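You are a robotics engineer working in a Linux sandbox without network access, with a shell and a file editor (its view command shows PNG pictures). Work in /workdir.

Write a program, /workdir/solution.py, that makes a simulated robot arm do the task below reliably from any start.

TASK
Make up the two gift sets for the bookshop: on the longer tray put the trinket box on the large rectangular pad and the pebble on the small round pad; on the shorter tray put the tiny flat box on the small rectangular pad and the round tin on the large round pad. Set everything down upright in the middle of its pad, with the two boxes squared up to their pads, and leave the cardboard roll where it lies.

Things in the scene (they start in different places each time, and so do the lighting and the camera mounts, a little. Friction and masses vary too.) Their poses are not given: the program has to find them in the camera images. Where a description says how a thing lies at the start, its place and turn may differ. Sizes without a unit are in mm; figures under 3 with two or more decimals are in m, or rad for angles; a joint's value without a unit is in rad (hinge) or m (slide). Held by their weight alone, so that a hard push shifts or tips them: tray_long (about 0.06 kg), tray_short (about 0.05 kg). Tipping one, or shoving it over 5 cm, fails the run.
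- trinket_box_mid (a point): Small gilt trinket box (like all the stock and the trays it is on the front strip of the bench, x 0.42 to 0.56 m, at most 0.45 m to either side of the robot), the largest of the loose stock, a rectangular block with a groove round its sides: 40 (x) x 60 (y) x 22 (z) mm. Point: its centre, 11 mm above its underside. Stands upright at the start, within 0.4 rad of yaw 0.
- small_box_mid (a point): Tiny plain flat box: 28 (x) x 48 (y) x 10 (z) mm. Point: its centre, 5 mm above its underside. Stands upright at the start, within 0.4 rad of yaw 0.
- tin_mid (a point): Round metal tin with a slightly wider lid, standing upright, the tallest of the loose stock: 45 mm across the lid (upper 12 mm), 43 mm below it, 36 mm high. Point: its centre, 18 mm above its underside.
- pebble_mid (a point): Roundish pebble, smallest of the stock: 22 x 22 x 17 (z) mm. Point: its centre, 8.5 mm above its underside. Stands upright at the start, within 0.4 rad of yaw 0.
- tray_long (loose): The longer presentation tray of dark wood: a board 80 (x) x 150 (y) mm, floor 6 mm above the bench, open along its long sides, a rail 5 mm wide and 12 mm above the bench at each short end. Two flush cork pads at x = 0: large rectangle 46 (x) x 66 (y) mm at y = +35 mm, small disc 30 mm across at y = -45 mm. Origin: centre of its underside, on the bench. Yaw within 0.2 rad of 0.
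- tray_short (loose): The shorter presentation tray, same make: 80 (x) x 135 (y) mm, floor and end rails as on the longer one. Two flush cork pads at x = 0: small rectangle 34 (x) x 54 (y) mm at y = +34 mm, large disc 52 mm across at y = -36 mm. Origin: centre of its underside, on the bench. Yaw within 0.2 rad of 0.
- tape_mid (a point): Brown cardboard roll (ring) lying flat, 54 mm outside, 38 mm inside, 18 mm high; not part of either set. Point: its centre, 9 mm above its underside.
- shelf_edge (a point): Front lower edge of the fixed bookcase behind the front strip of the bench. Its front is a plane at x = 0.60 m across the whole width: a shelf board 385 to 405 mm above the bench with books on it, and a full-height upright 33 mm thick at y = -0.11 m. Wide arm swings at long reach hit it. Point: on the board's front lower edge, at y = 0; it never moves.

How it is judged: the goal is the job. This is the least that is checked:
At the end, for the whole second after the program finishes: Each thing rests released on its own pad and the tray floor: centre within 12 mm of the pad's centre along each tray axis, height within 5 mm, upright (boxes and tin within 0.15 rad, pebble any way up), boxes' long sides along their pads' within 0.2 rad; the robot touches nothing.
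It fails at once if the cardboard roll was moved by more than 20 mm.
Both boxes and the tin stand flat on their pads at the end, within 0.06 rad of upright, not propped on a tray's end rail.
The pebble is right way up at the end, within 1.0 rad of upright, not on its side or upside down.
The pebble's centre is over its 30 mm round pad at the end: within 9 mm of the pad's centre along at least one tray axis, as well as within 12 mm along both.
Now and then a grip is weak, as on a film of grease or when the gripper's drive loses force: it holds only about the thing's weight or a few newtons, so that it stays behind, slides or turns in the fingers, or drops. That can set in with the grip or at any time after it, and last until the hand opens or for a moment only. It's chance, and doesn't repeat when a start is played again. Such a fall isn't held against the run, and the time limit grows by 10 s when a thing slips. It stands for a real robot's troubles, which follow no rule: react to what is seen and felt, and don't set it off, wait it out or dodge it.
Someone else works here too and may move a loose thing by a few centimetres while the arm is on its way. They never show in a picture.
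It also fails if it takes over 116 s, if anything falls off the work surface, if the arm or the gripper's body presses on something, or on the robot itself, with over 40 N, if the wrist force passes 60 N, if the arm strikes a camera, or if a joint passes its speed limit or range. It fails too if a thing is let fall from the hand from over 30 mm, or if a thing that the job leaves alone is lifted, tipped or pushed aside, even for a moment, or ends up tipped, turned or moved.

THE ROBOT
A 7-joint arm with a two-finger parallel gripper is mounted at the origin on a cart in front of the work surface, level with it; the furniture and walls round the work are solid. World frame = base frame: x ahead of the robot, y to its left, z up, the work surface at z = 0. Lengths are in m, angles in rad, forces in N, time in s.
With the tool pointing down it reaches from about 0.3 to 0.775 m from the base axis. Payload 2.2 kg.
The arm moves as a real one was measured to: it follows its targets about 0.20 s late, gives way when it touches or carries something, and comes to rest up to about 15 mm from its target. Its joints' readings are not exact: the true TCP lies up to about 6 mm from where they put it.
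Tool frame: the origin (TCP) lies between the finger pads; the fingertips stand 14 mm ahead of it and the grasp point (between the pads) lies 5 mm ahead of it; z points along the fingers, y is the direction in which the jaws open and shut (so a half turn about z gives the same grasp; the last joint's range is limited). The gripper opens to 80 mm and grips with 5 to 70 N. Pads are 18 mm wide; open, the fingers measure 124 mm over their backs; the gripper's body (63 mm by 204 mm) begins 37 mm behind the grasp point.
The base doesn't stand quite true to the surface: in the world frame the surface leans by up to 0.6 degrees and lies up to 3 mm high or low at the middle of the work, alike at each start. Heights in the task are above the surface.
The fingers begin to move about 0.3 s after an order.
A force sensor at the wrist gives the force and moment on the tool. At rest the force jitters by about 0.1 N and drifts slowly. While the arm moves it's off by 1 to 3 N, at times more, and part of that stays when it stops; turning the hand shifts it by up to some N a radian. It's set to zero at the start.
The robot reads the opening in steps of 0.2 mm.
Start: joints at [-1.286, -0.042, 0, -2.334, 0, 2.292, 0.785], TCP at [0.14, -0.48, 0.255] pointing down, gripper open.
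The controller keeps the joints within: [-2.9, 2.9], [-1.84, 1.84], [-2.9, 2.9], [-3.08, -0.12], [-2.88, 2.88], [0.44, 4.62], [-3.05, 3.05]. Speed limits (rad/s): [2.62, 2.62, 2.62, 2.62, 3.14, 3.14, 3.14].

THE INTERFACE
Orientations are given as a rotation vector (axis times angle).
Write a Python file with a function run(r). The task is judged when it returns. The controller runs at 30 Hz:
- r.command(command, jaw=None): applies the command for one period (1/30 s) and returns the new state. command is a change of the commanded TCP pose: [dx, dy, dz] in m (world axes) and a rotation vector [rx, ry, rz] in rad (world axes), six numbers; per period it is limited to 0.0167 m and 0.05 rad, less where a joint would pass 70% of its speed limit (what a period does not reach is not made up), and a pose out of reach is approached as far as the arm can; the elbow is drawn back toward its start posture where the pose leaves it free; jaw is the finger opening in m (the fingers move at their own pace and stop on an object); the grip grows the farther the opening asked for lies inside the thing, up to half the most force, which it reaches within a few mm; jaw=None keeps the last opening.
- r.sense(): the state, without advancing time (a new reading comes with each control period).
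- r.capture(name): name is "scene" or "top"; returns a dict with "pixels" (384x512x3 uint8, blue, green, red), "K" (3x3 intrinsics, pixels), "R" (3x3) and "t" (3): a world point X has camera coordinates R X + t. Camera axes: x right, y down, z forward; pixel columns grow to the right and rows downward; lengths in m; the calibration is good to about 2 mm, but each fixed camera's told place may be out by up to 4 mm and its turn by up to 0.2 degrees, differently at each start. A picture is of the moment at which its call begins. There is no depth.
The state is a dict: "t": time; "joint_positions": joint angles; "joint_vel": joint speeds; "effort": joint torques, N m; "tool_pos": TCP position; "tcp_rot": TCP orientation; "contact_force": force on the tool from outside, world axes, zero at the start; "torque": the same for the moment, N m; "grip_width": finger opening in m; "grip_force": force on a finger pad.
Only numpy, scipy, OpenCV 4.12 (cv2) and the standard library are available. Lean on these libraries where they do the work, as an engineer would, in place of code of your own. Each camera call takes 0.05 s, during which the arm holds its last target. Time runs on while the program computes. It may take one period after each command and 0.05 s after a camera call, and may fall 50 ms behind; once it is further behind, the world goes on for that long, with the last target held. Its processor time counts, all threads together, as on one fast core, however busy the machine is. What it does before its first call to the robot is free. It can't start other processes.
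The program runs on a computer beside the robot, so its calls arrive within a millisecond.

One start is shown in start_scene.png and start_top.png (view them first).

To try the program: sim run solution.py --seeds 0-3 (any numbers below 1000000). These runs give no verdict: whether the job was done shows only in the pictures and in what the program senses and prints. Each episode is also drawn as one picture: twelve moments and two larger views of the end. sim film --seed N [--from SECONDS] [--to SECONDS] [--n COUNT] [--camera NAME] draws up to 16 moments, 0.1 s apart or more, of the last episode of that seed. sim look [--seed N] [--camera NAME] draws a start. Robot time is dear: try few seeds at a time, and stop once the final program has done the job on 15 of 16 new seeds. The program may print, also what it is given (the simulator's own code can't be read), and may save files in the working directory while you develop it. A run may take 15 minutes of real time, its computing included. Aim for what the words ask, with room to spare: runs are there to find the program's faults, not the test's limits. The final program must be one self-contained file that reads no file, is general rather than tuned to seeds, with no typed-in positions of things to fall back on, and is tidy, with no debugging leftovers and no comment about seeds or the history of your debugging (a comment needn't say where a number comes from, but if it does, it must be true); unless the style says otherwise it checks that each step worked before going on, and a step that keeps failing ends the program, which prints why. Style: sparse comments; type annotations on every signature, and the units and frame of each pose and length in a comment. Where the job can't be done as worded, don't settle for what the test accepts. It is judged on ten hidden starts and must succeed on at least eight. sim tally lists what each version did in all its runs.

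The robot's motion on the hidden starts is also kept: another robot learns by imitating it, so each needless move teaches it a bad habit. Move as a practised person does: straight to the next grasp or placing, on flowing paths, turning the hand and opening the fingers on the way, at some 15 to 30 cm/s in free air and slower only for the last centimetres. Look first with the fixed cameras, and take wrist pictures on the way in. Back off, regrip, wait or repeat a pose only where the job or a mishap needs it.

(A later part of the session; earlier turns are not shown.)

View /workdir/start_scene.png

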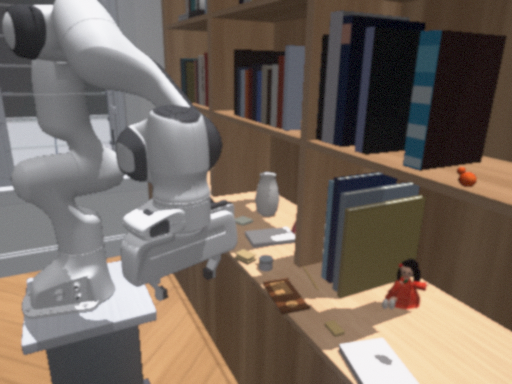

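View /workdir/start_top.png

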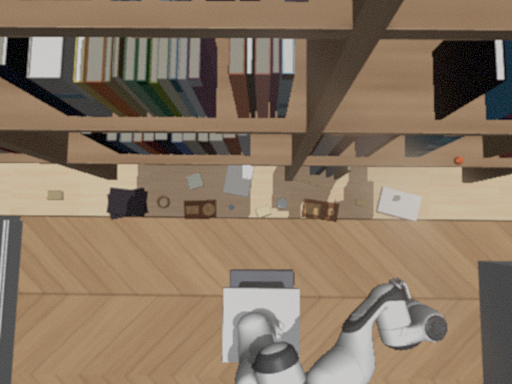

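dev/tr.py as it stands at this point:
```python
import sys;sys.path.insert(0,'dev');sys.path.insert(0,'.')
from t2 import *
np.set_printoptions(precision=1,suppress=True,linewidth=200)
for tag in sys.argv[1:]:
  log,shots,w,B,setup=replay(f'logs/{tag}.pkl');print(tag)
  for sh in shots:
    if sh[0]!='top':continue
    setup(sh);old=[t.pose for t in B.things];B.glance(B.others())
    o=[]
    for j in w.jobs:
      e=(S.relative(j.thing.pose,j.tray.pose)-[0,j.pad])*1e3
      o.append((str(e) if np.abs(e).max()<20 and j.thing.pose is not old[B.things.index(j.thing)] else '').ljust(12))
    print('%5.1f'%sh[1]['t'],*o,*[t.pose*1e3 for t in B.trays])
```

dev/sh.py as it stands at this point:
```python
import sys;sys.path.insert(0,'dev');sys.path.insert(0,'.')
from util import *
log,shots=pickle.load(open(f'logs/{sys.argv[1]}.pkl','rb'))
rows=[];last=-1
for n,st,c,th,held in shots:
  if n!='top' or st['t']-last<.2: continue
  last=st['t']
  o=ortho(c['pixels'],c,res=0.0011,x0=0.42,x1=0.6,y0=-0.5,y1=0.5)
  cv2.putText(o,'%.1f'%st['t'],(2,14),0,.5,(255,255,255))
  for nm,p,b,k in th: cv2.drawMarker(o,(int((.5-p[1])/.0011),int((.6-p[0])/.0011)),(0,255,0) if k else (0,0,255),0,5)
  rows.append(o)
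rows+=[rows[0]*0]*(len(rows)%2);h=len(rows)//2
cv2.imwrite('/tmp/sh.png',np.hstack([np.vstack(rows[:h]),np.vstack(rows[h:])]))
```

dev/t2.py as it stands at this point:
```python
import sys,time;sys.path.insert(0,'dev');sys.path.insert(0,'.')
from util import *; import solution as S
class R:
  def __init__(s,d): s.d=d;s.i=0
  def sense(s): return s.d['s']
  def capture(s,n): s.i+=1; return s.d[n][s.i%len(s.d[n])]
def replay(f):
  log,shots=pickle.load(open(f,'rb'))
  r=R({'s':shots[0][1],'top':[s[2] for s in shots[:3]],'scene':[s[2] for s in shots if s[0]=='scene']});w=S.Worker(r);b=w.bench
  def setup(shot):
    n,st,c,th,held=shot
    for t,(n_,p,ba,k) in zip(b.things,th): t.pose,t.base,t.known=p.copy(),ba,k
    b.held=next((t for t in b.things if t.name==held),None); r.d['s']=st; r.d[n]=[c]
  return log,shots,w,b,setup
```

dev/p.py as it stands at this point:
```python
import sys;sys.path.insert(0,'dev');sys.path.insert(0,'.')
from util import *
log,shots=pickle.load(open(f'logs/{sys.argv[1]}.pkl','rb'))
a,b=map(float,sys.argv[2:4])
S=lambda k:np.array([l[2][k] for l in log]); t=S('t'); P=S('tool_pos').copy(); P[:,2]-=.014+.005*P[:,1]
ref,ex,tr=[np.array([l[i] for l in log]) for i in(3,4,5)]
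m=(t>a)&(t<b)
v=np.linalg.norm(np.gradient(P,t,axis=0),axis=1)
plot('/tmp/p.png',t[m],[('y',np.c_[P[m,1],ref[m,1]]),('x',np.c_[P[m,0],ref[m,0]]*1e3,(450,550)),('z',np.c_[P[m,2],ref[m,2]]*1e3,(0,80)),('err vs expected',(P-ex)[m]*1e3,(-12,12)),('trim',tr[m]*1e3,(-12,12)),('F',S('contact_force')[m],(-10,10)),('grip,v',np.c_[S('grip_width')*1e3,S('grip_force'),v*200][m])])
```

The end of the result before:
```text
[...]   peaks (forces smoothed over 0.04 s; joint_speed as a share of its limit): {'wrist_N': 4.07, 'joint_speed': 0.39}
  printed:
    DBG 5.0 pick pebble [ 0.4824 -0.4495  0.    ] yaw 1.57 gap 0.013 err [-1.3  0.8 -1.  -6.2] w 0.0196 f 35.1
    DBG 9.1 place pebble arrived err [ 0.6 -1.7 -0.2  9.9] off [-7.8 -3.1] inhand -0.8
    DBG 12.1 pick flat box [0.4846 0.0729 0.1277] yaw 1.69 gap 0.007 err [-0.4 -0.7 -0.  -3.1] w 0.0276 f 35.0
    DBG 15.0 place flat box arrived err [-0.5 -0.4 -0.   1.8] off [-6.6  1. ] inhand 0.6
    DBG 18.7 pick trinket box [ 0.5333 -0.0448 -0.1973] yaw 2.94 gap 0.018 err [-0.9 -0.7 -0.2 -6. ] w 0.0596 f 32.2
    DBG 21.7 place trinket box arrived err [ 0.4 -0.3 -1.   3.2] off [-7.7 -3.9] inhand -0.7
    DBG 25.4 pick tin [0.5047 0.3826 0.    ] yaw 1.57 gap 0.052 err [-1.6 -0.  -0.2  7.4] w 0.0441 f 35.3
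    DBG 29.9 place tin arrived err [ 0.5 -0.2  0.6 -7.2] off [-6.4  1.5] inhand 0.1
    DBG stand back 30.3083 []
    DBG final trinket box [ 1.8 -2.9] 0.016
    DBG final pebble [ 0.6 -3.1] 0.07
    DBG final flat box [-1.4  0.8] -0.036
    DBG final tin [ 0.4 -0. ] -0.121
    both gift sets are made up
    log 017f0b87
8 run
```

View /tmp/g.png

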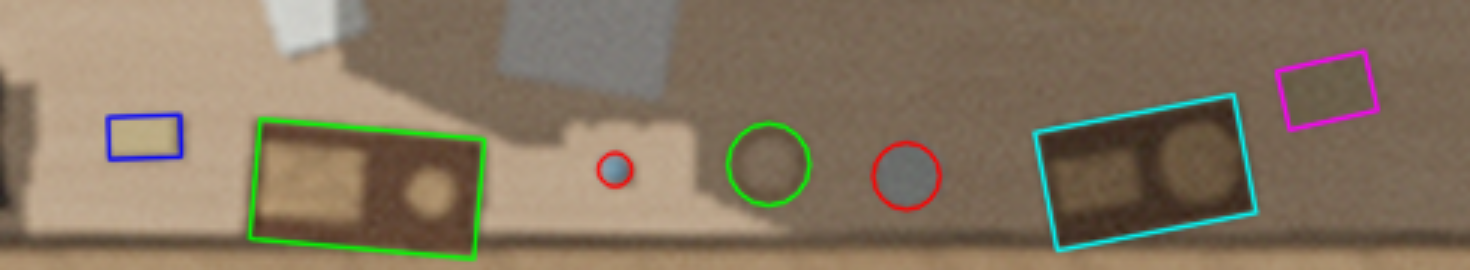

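```bash
cd /workdir; sed -i 's/P\[:,2\]-=.014+.005\*P\[:,1\]/P[:,2]-=.0132+.007*P[:,1]+.008*P[:,1]**2/' dev/p.py; python3 dev/tr.py 013f5ea8 | head -14; python3 dev/p.py 013f5ea8 5 27; cp /tmp/p.png /tmp/p1.png; python3 dev/p.py 017ebcb8 15 21; python3 dev/sh.py 013f5ea8
```

View /tmp/p1.png

View /tmp/p.png

View /tmp/sh.png

```text
013f5ea8
  0.0                                                     [0. 0. 0.] [0. 0. 0.]
  0.1                                                     [0. 0. 0.] [0. 0. 0.]
  0.1                                                     [0. 0. 0.] [0. 0. 0.]
  2.7                                                     [ 501.8 -276.2    3.9] [ 476.5  257.2 -161.5]
  4.6                                                     [ 501.8 -276.2    3.9] [ 476.5  257.2 -163.6]
  7.4                                                     [ 501.8 -276.4    4.6] [ 476.4  257.4 -157.3]
  9.0                                                     [ 501.8 -276.5    7.3] [ 476.4  257.4 -157.3]
 10.9                                                     [ 501.9 -276.1    5.9] [ 476.4  257.4 -157.3]
 12.9                                                     [ 501.8 -276.3    5.8] [ 476.4  257.4 -157.3]
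 14.2                                                     [ 501.7 -276.4    2.7] [ 476.4  257.4 -157.3]
 16.1                                        [-0.7  4.5]  [ 501.7 -276.1    5.3] [ 476.2  257.2 -171.6]
 17.4                                        [-0.6  4.3]  [ 501.9 -276.1    5.4] [ 476.1  257.4 -172.2]
 19.0                                                     [ 501.8 -276.3    7.2] [ 476.1  257.4 -172.2]
```

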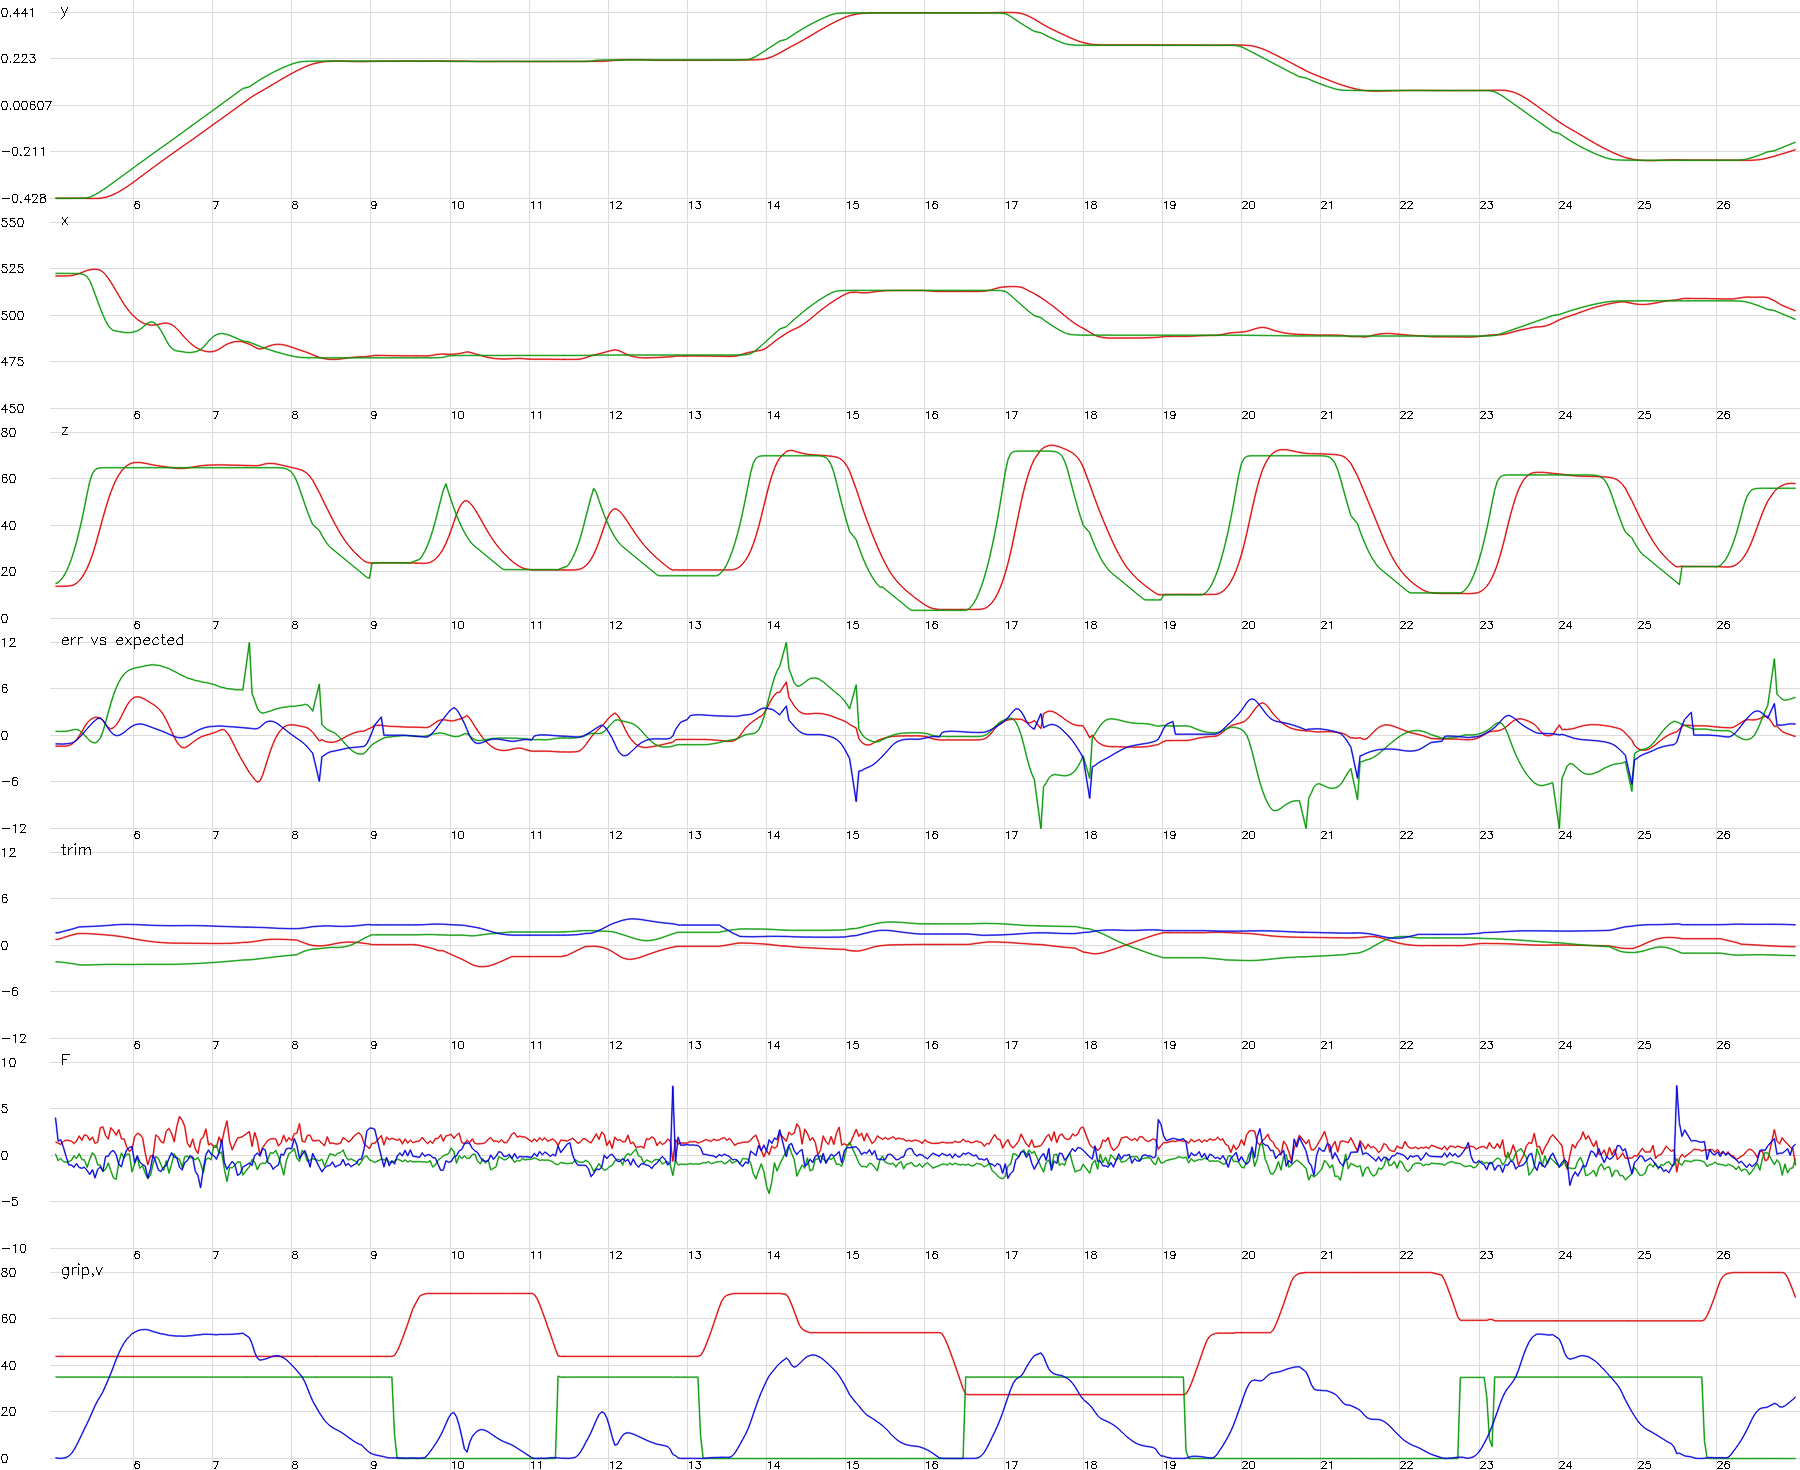

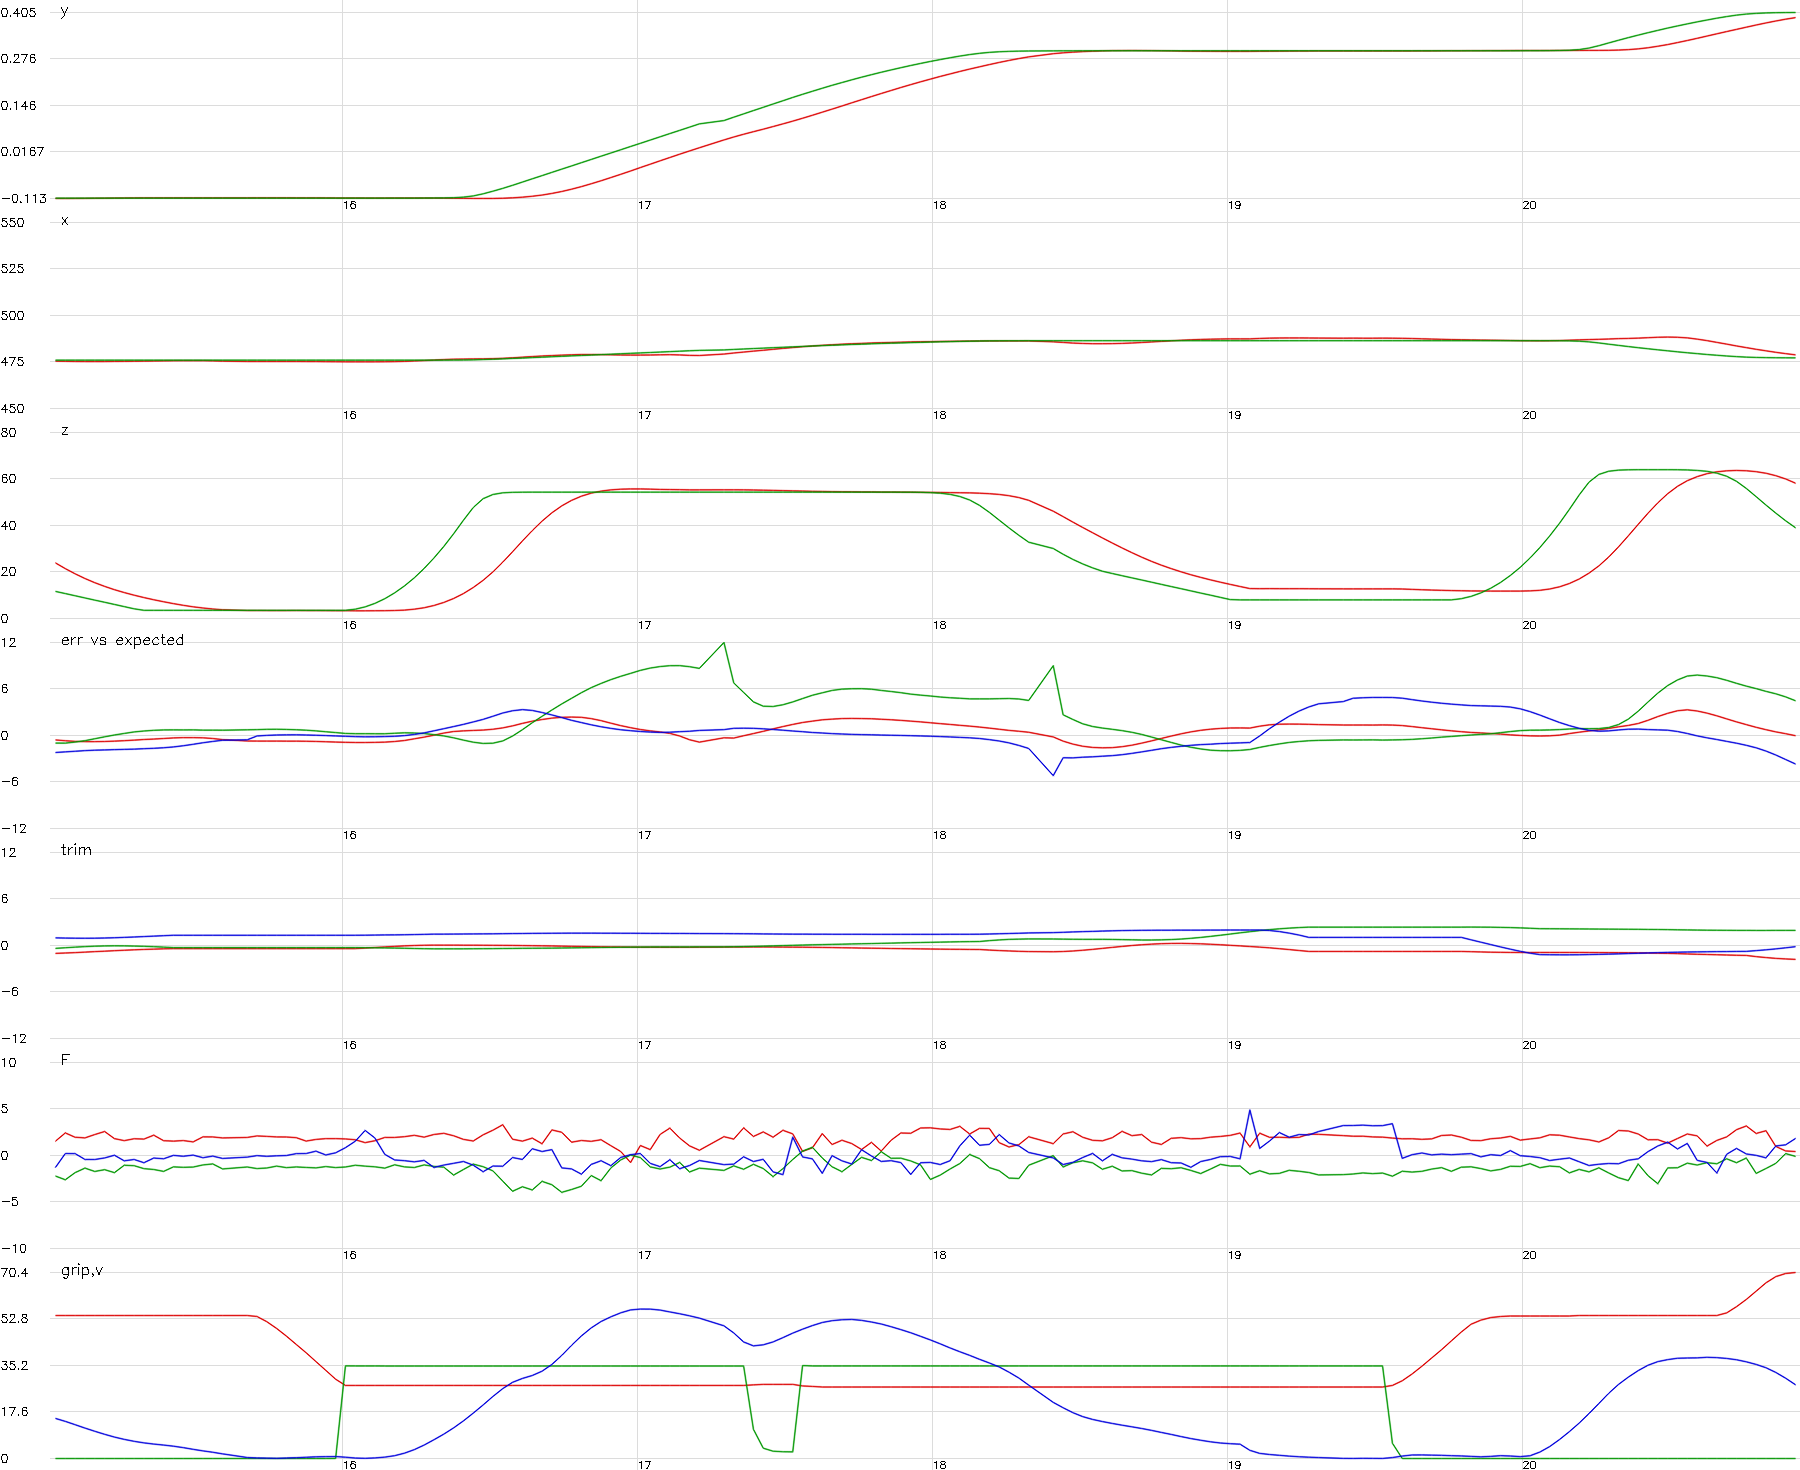

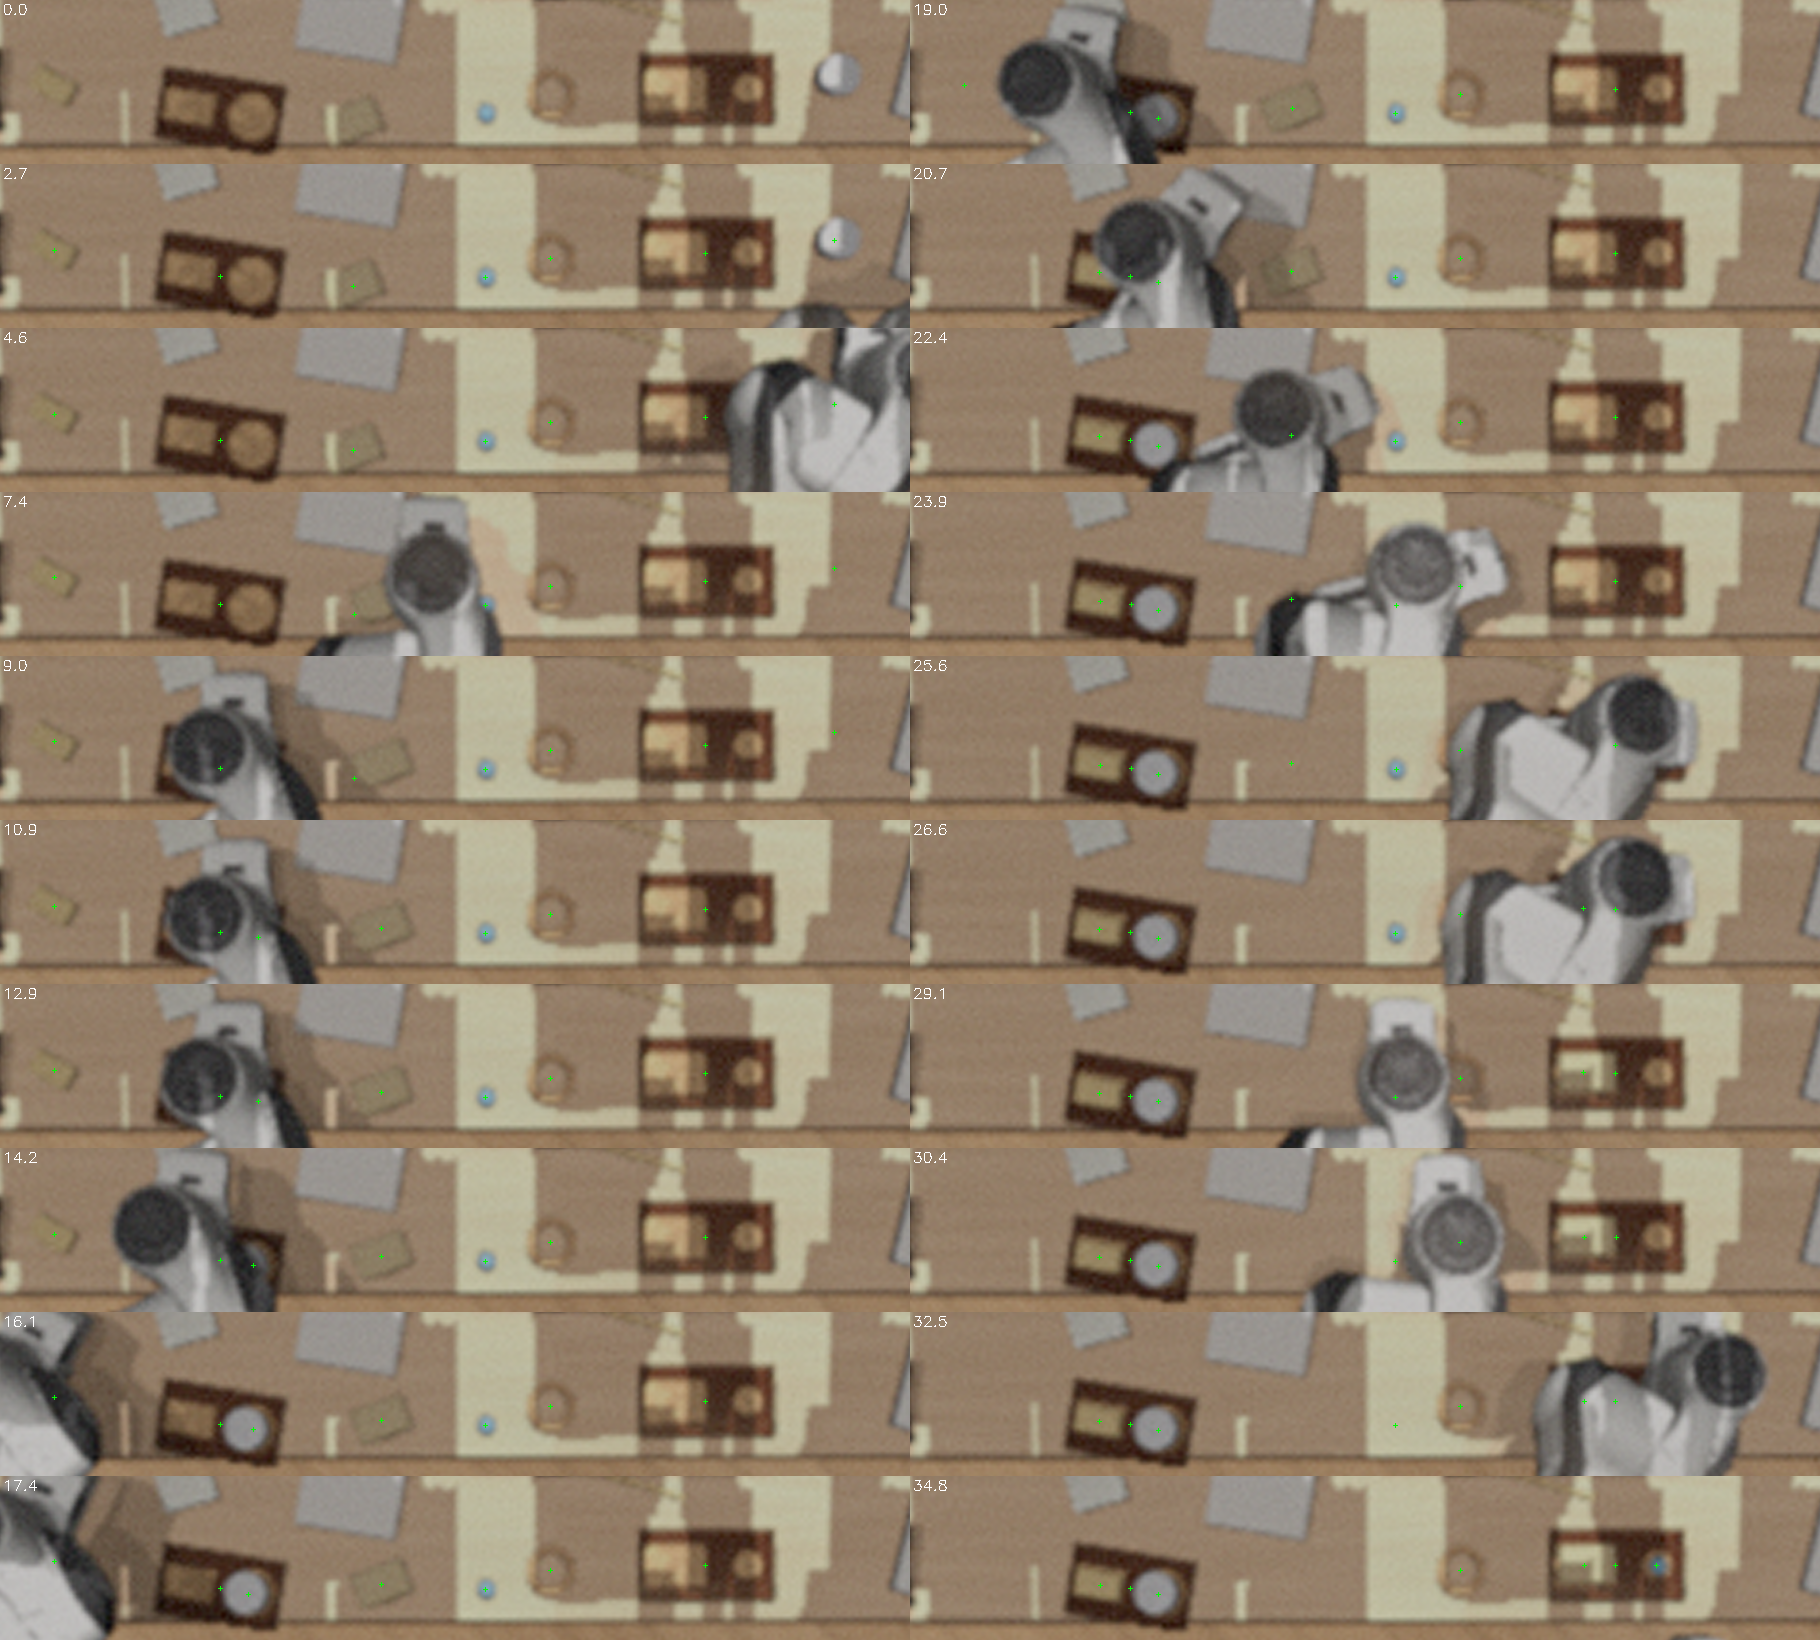

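```bash
cd /workdir; cat > dev/capv.py <<'E'
import sys;sys.path.insert(0,'dev');sys.path.insert(0,'.')
from t2 import *
np.set_printoptions(precision=1,suppress=True,linewidth=200)
A=[]
for f in glob.glob('logs/*.pkl'):
  log,shots=pickle.load(open(f,'rb'));t=np.array([l[2]['t'] for l in log]);P=np.array([l[2]['tool_pos'] for l in log]);rows=[]
  for n,st,c,*_ in shots[4:]:
    if n!='top' or st['tool_pos'][0]<.28:continue
    o=S.Picture([c]).cap_offset(st);i=np.searchsorted(t,st['t']-1e-6);i=min(i,len(t)-1);v=(P[i]-P[i-1])/(t[i]-t[i-1])
    if o is None: print(f,st['t'],'none',st['tool_pos']*1e3);continue
    rows.append([st['t'],*st['tool_pos'][:2],*v[:2],*o])
  r=np.array(rows);still=(np.hypot(r[:,3],r[:,4])<.03)&(r[:,1]>.4)
  res=r[:,5:]-np.stack([np.polyval(np.polyfit(r[still,2],r[still,k],1),r[:,2]) for k in(5,6)],1)
  A.append(np.c_[r[:,:5],res])
  for x in A[-1]:
    if np.abs(x[5:]).max()>.002: print(f,x[0].round(1),x[1:]*1e3)
A=np.vstack(A);m=np.hypot(A[:,3],A[:,4])>.03
print('still',A[~m&(A[:,1]>.4),5:].std(0)*1e3,'moving',A[m,5:].std(0)*1e3,'slope ms',[np.polyfit(A[m,3+k],A[m,5+k],1)*1e3 for k in(0,1)])
E
python3 dev/capv.py
```

```text
logs/017f0b87.pkl 11.775 none [491.9  74.3  17.5]
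logs/008086da.pkl 15.6833 none [327.1 392.7 126.7]
logs/008086da.pkl 38.2 [ 326.  -234.6  -39.8    1.3   -2.7    0.4]
logs/008086da.pkl 38.3 [ 325.  -234.7  -39.8    1.3   -2.1    0.5]
logs/00dd6d81.pkl 8.5 [ 486.3 -267.1   35.4  182.7   -0.9   -2. ]
logs/00dd6d81.pkl 12.0 [520.1   2.7 -42.  262.9   0.5  -3.8]
logs/00dd6d81.pkl 21.3 [ 487.  -182.6  -47.7  207.6   -0.3   -2.4]
logs/011fc9bc.pkl 28.1 [ 326.4 -205.   -32.1   -0.3   -2.7    0.5]
logs/011fc9bc.pkl 28.1 [ 325.3 -205.1  -32.1   -0.3   -2.8    0.8]
logs/011fc9bc.pkl 28.2 [ 324.6 -205.2  -32.1   -0.3   -2.8    0.5]
logs/0002c37f.pkl 29.1 [ 326.8 -204.5  -36.4    0.2   -2.1    0.7]
logs/0002c37f.pkl 29.1 [ 325.5 -204.5  -36.4    0.2   -2.1    1.1]
logs/0002c37f.pkl 29.2 [ 324.8 -204.5  -36.4    0.2   -2.2    1.1]
logs/017ebcb8.pkl 21.875 none [477.3 404.4  33.4]
logs/013f5ea8.pkl 7.375 none [485.8  16.3  79.2]
still [0.6 0.3] moving [0.9 0.9] slope ms [array([ 5.3, -0.7]), array([-1.1, -0. ])]
```

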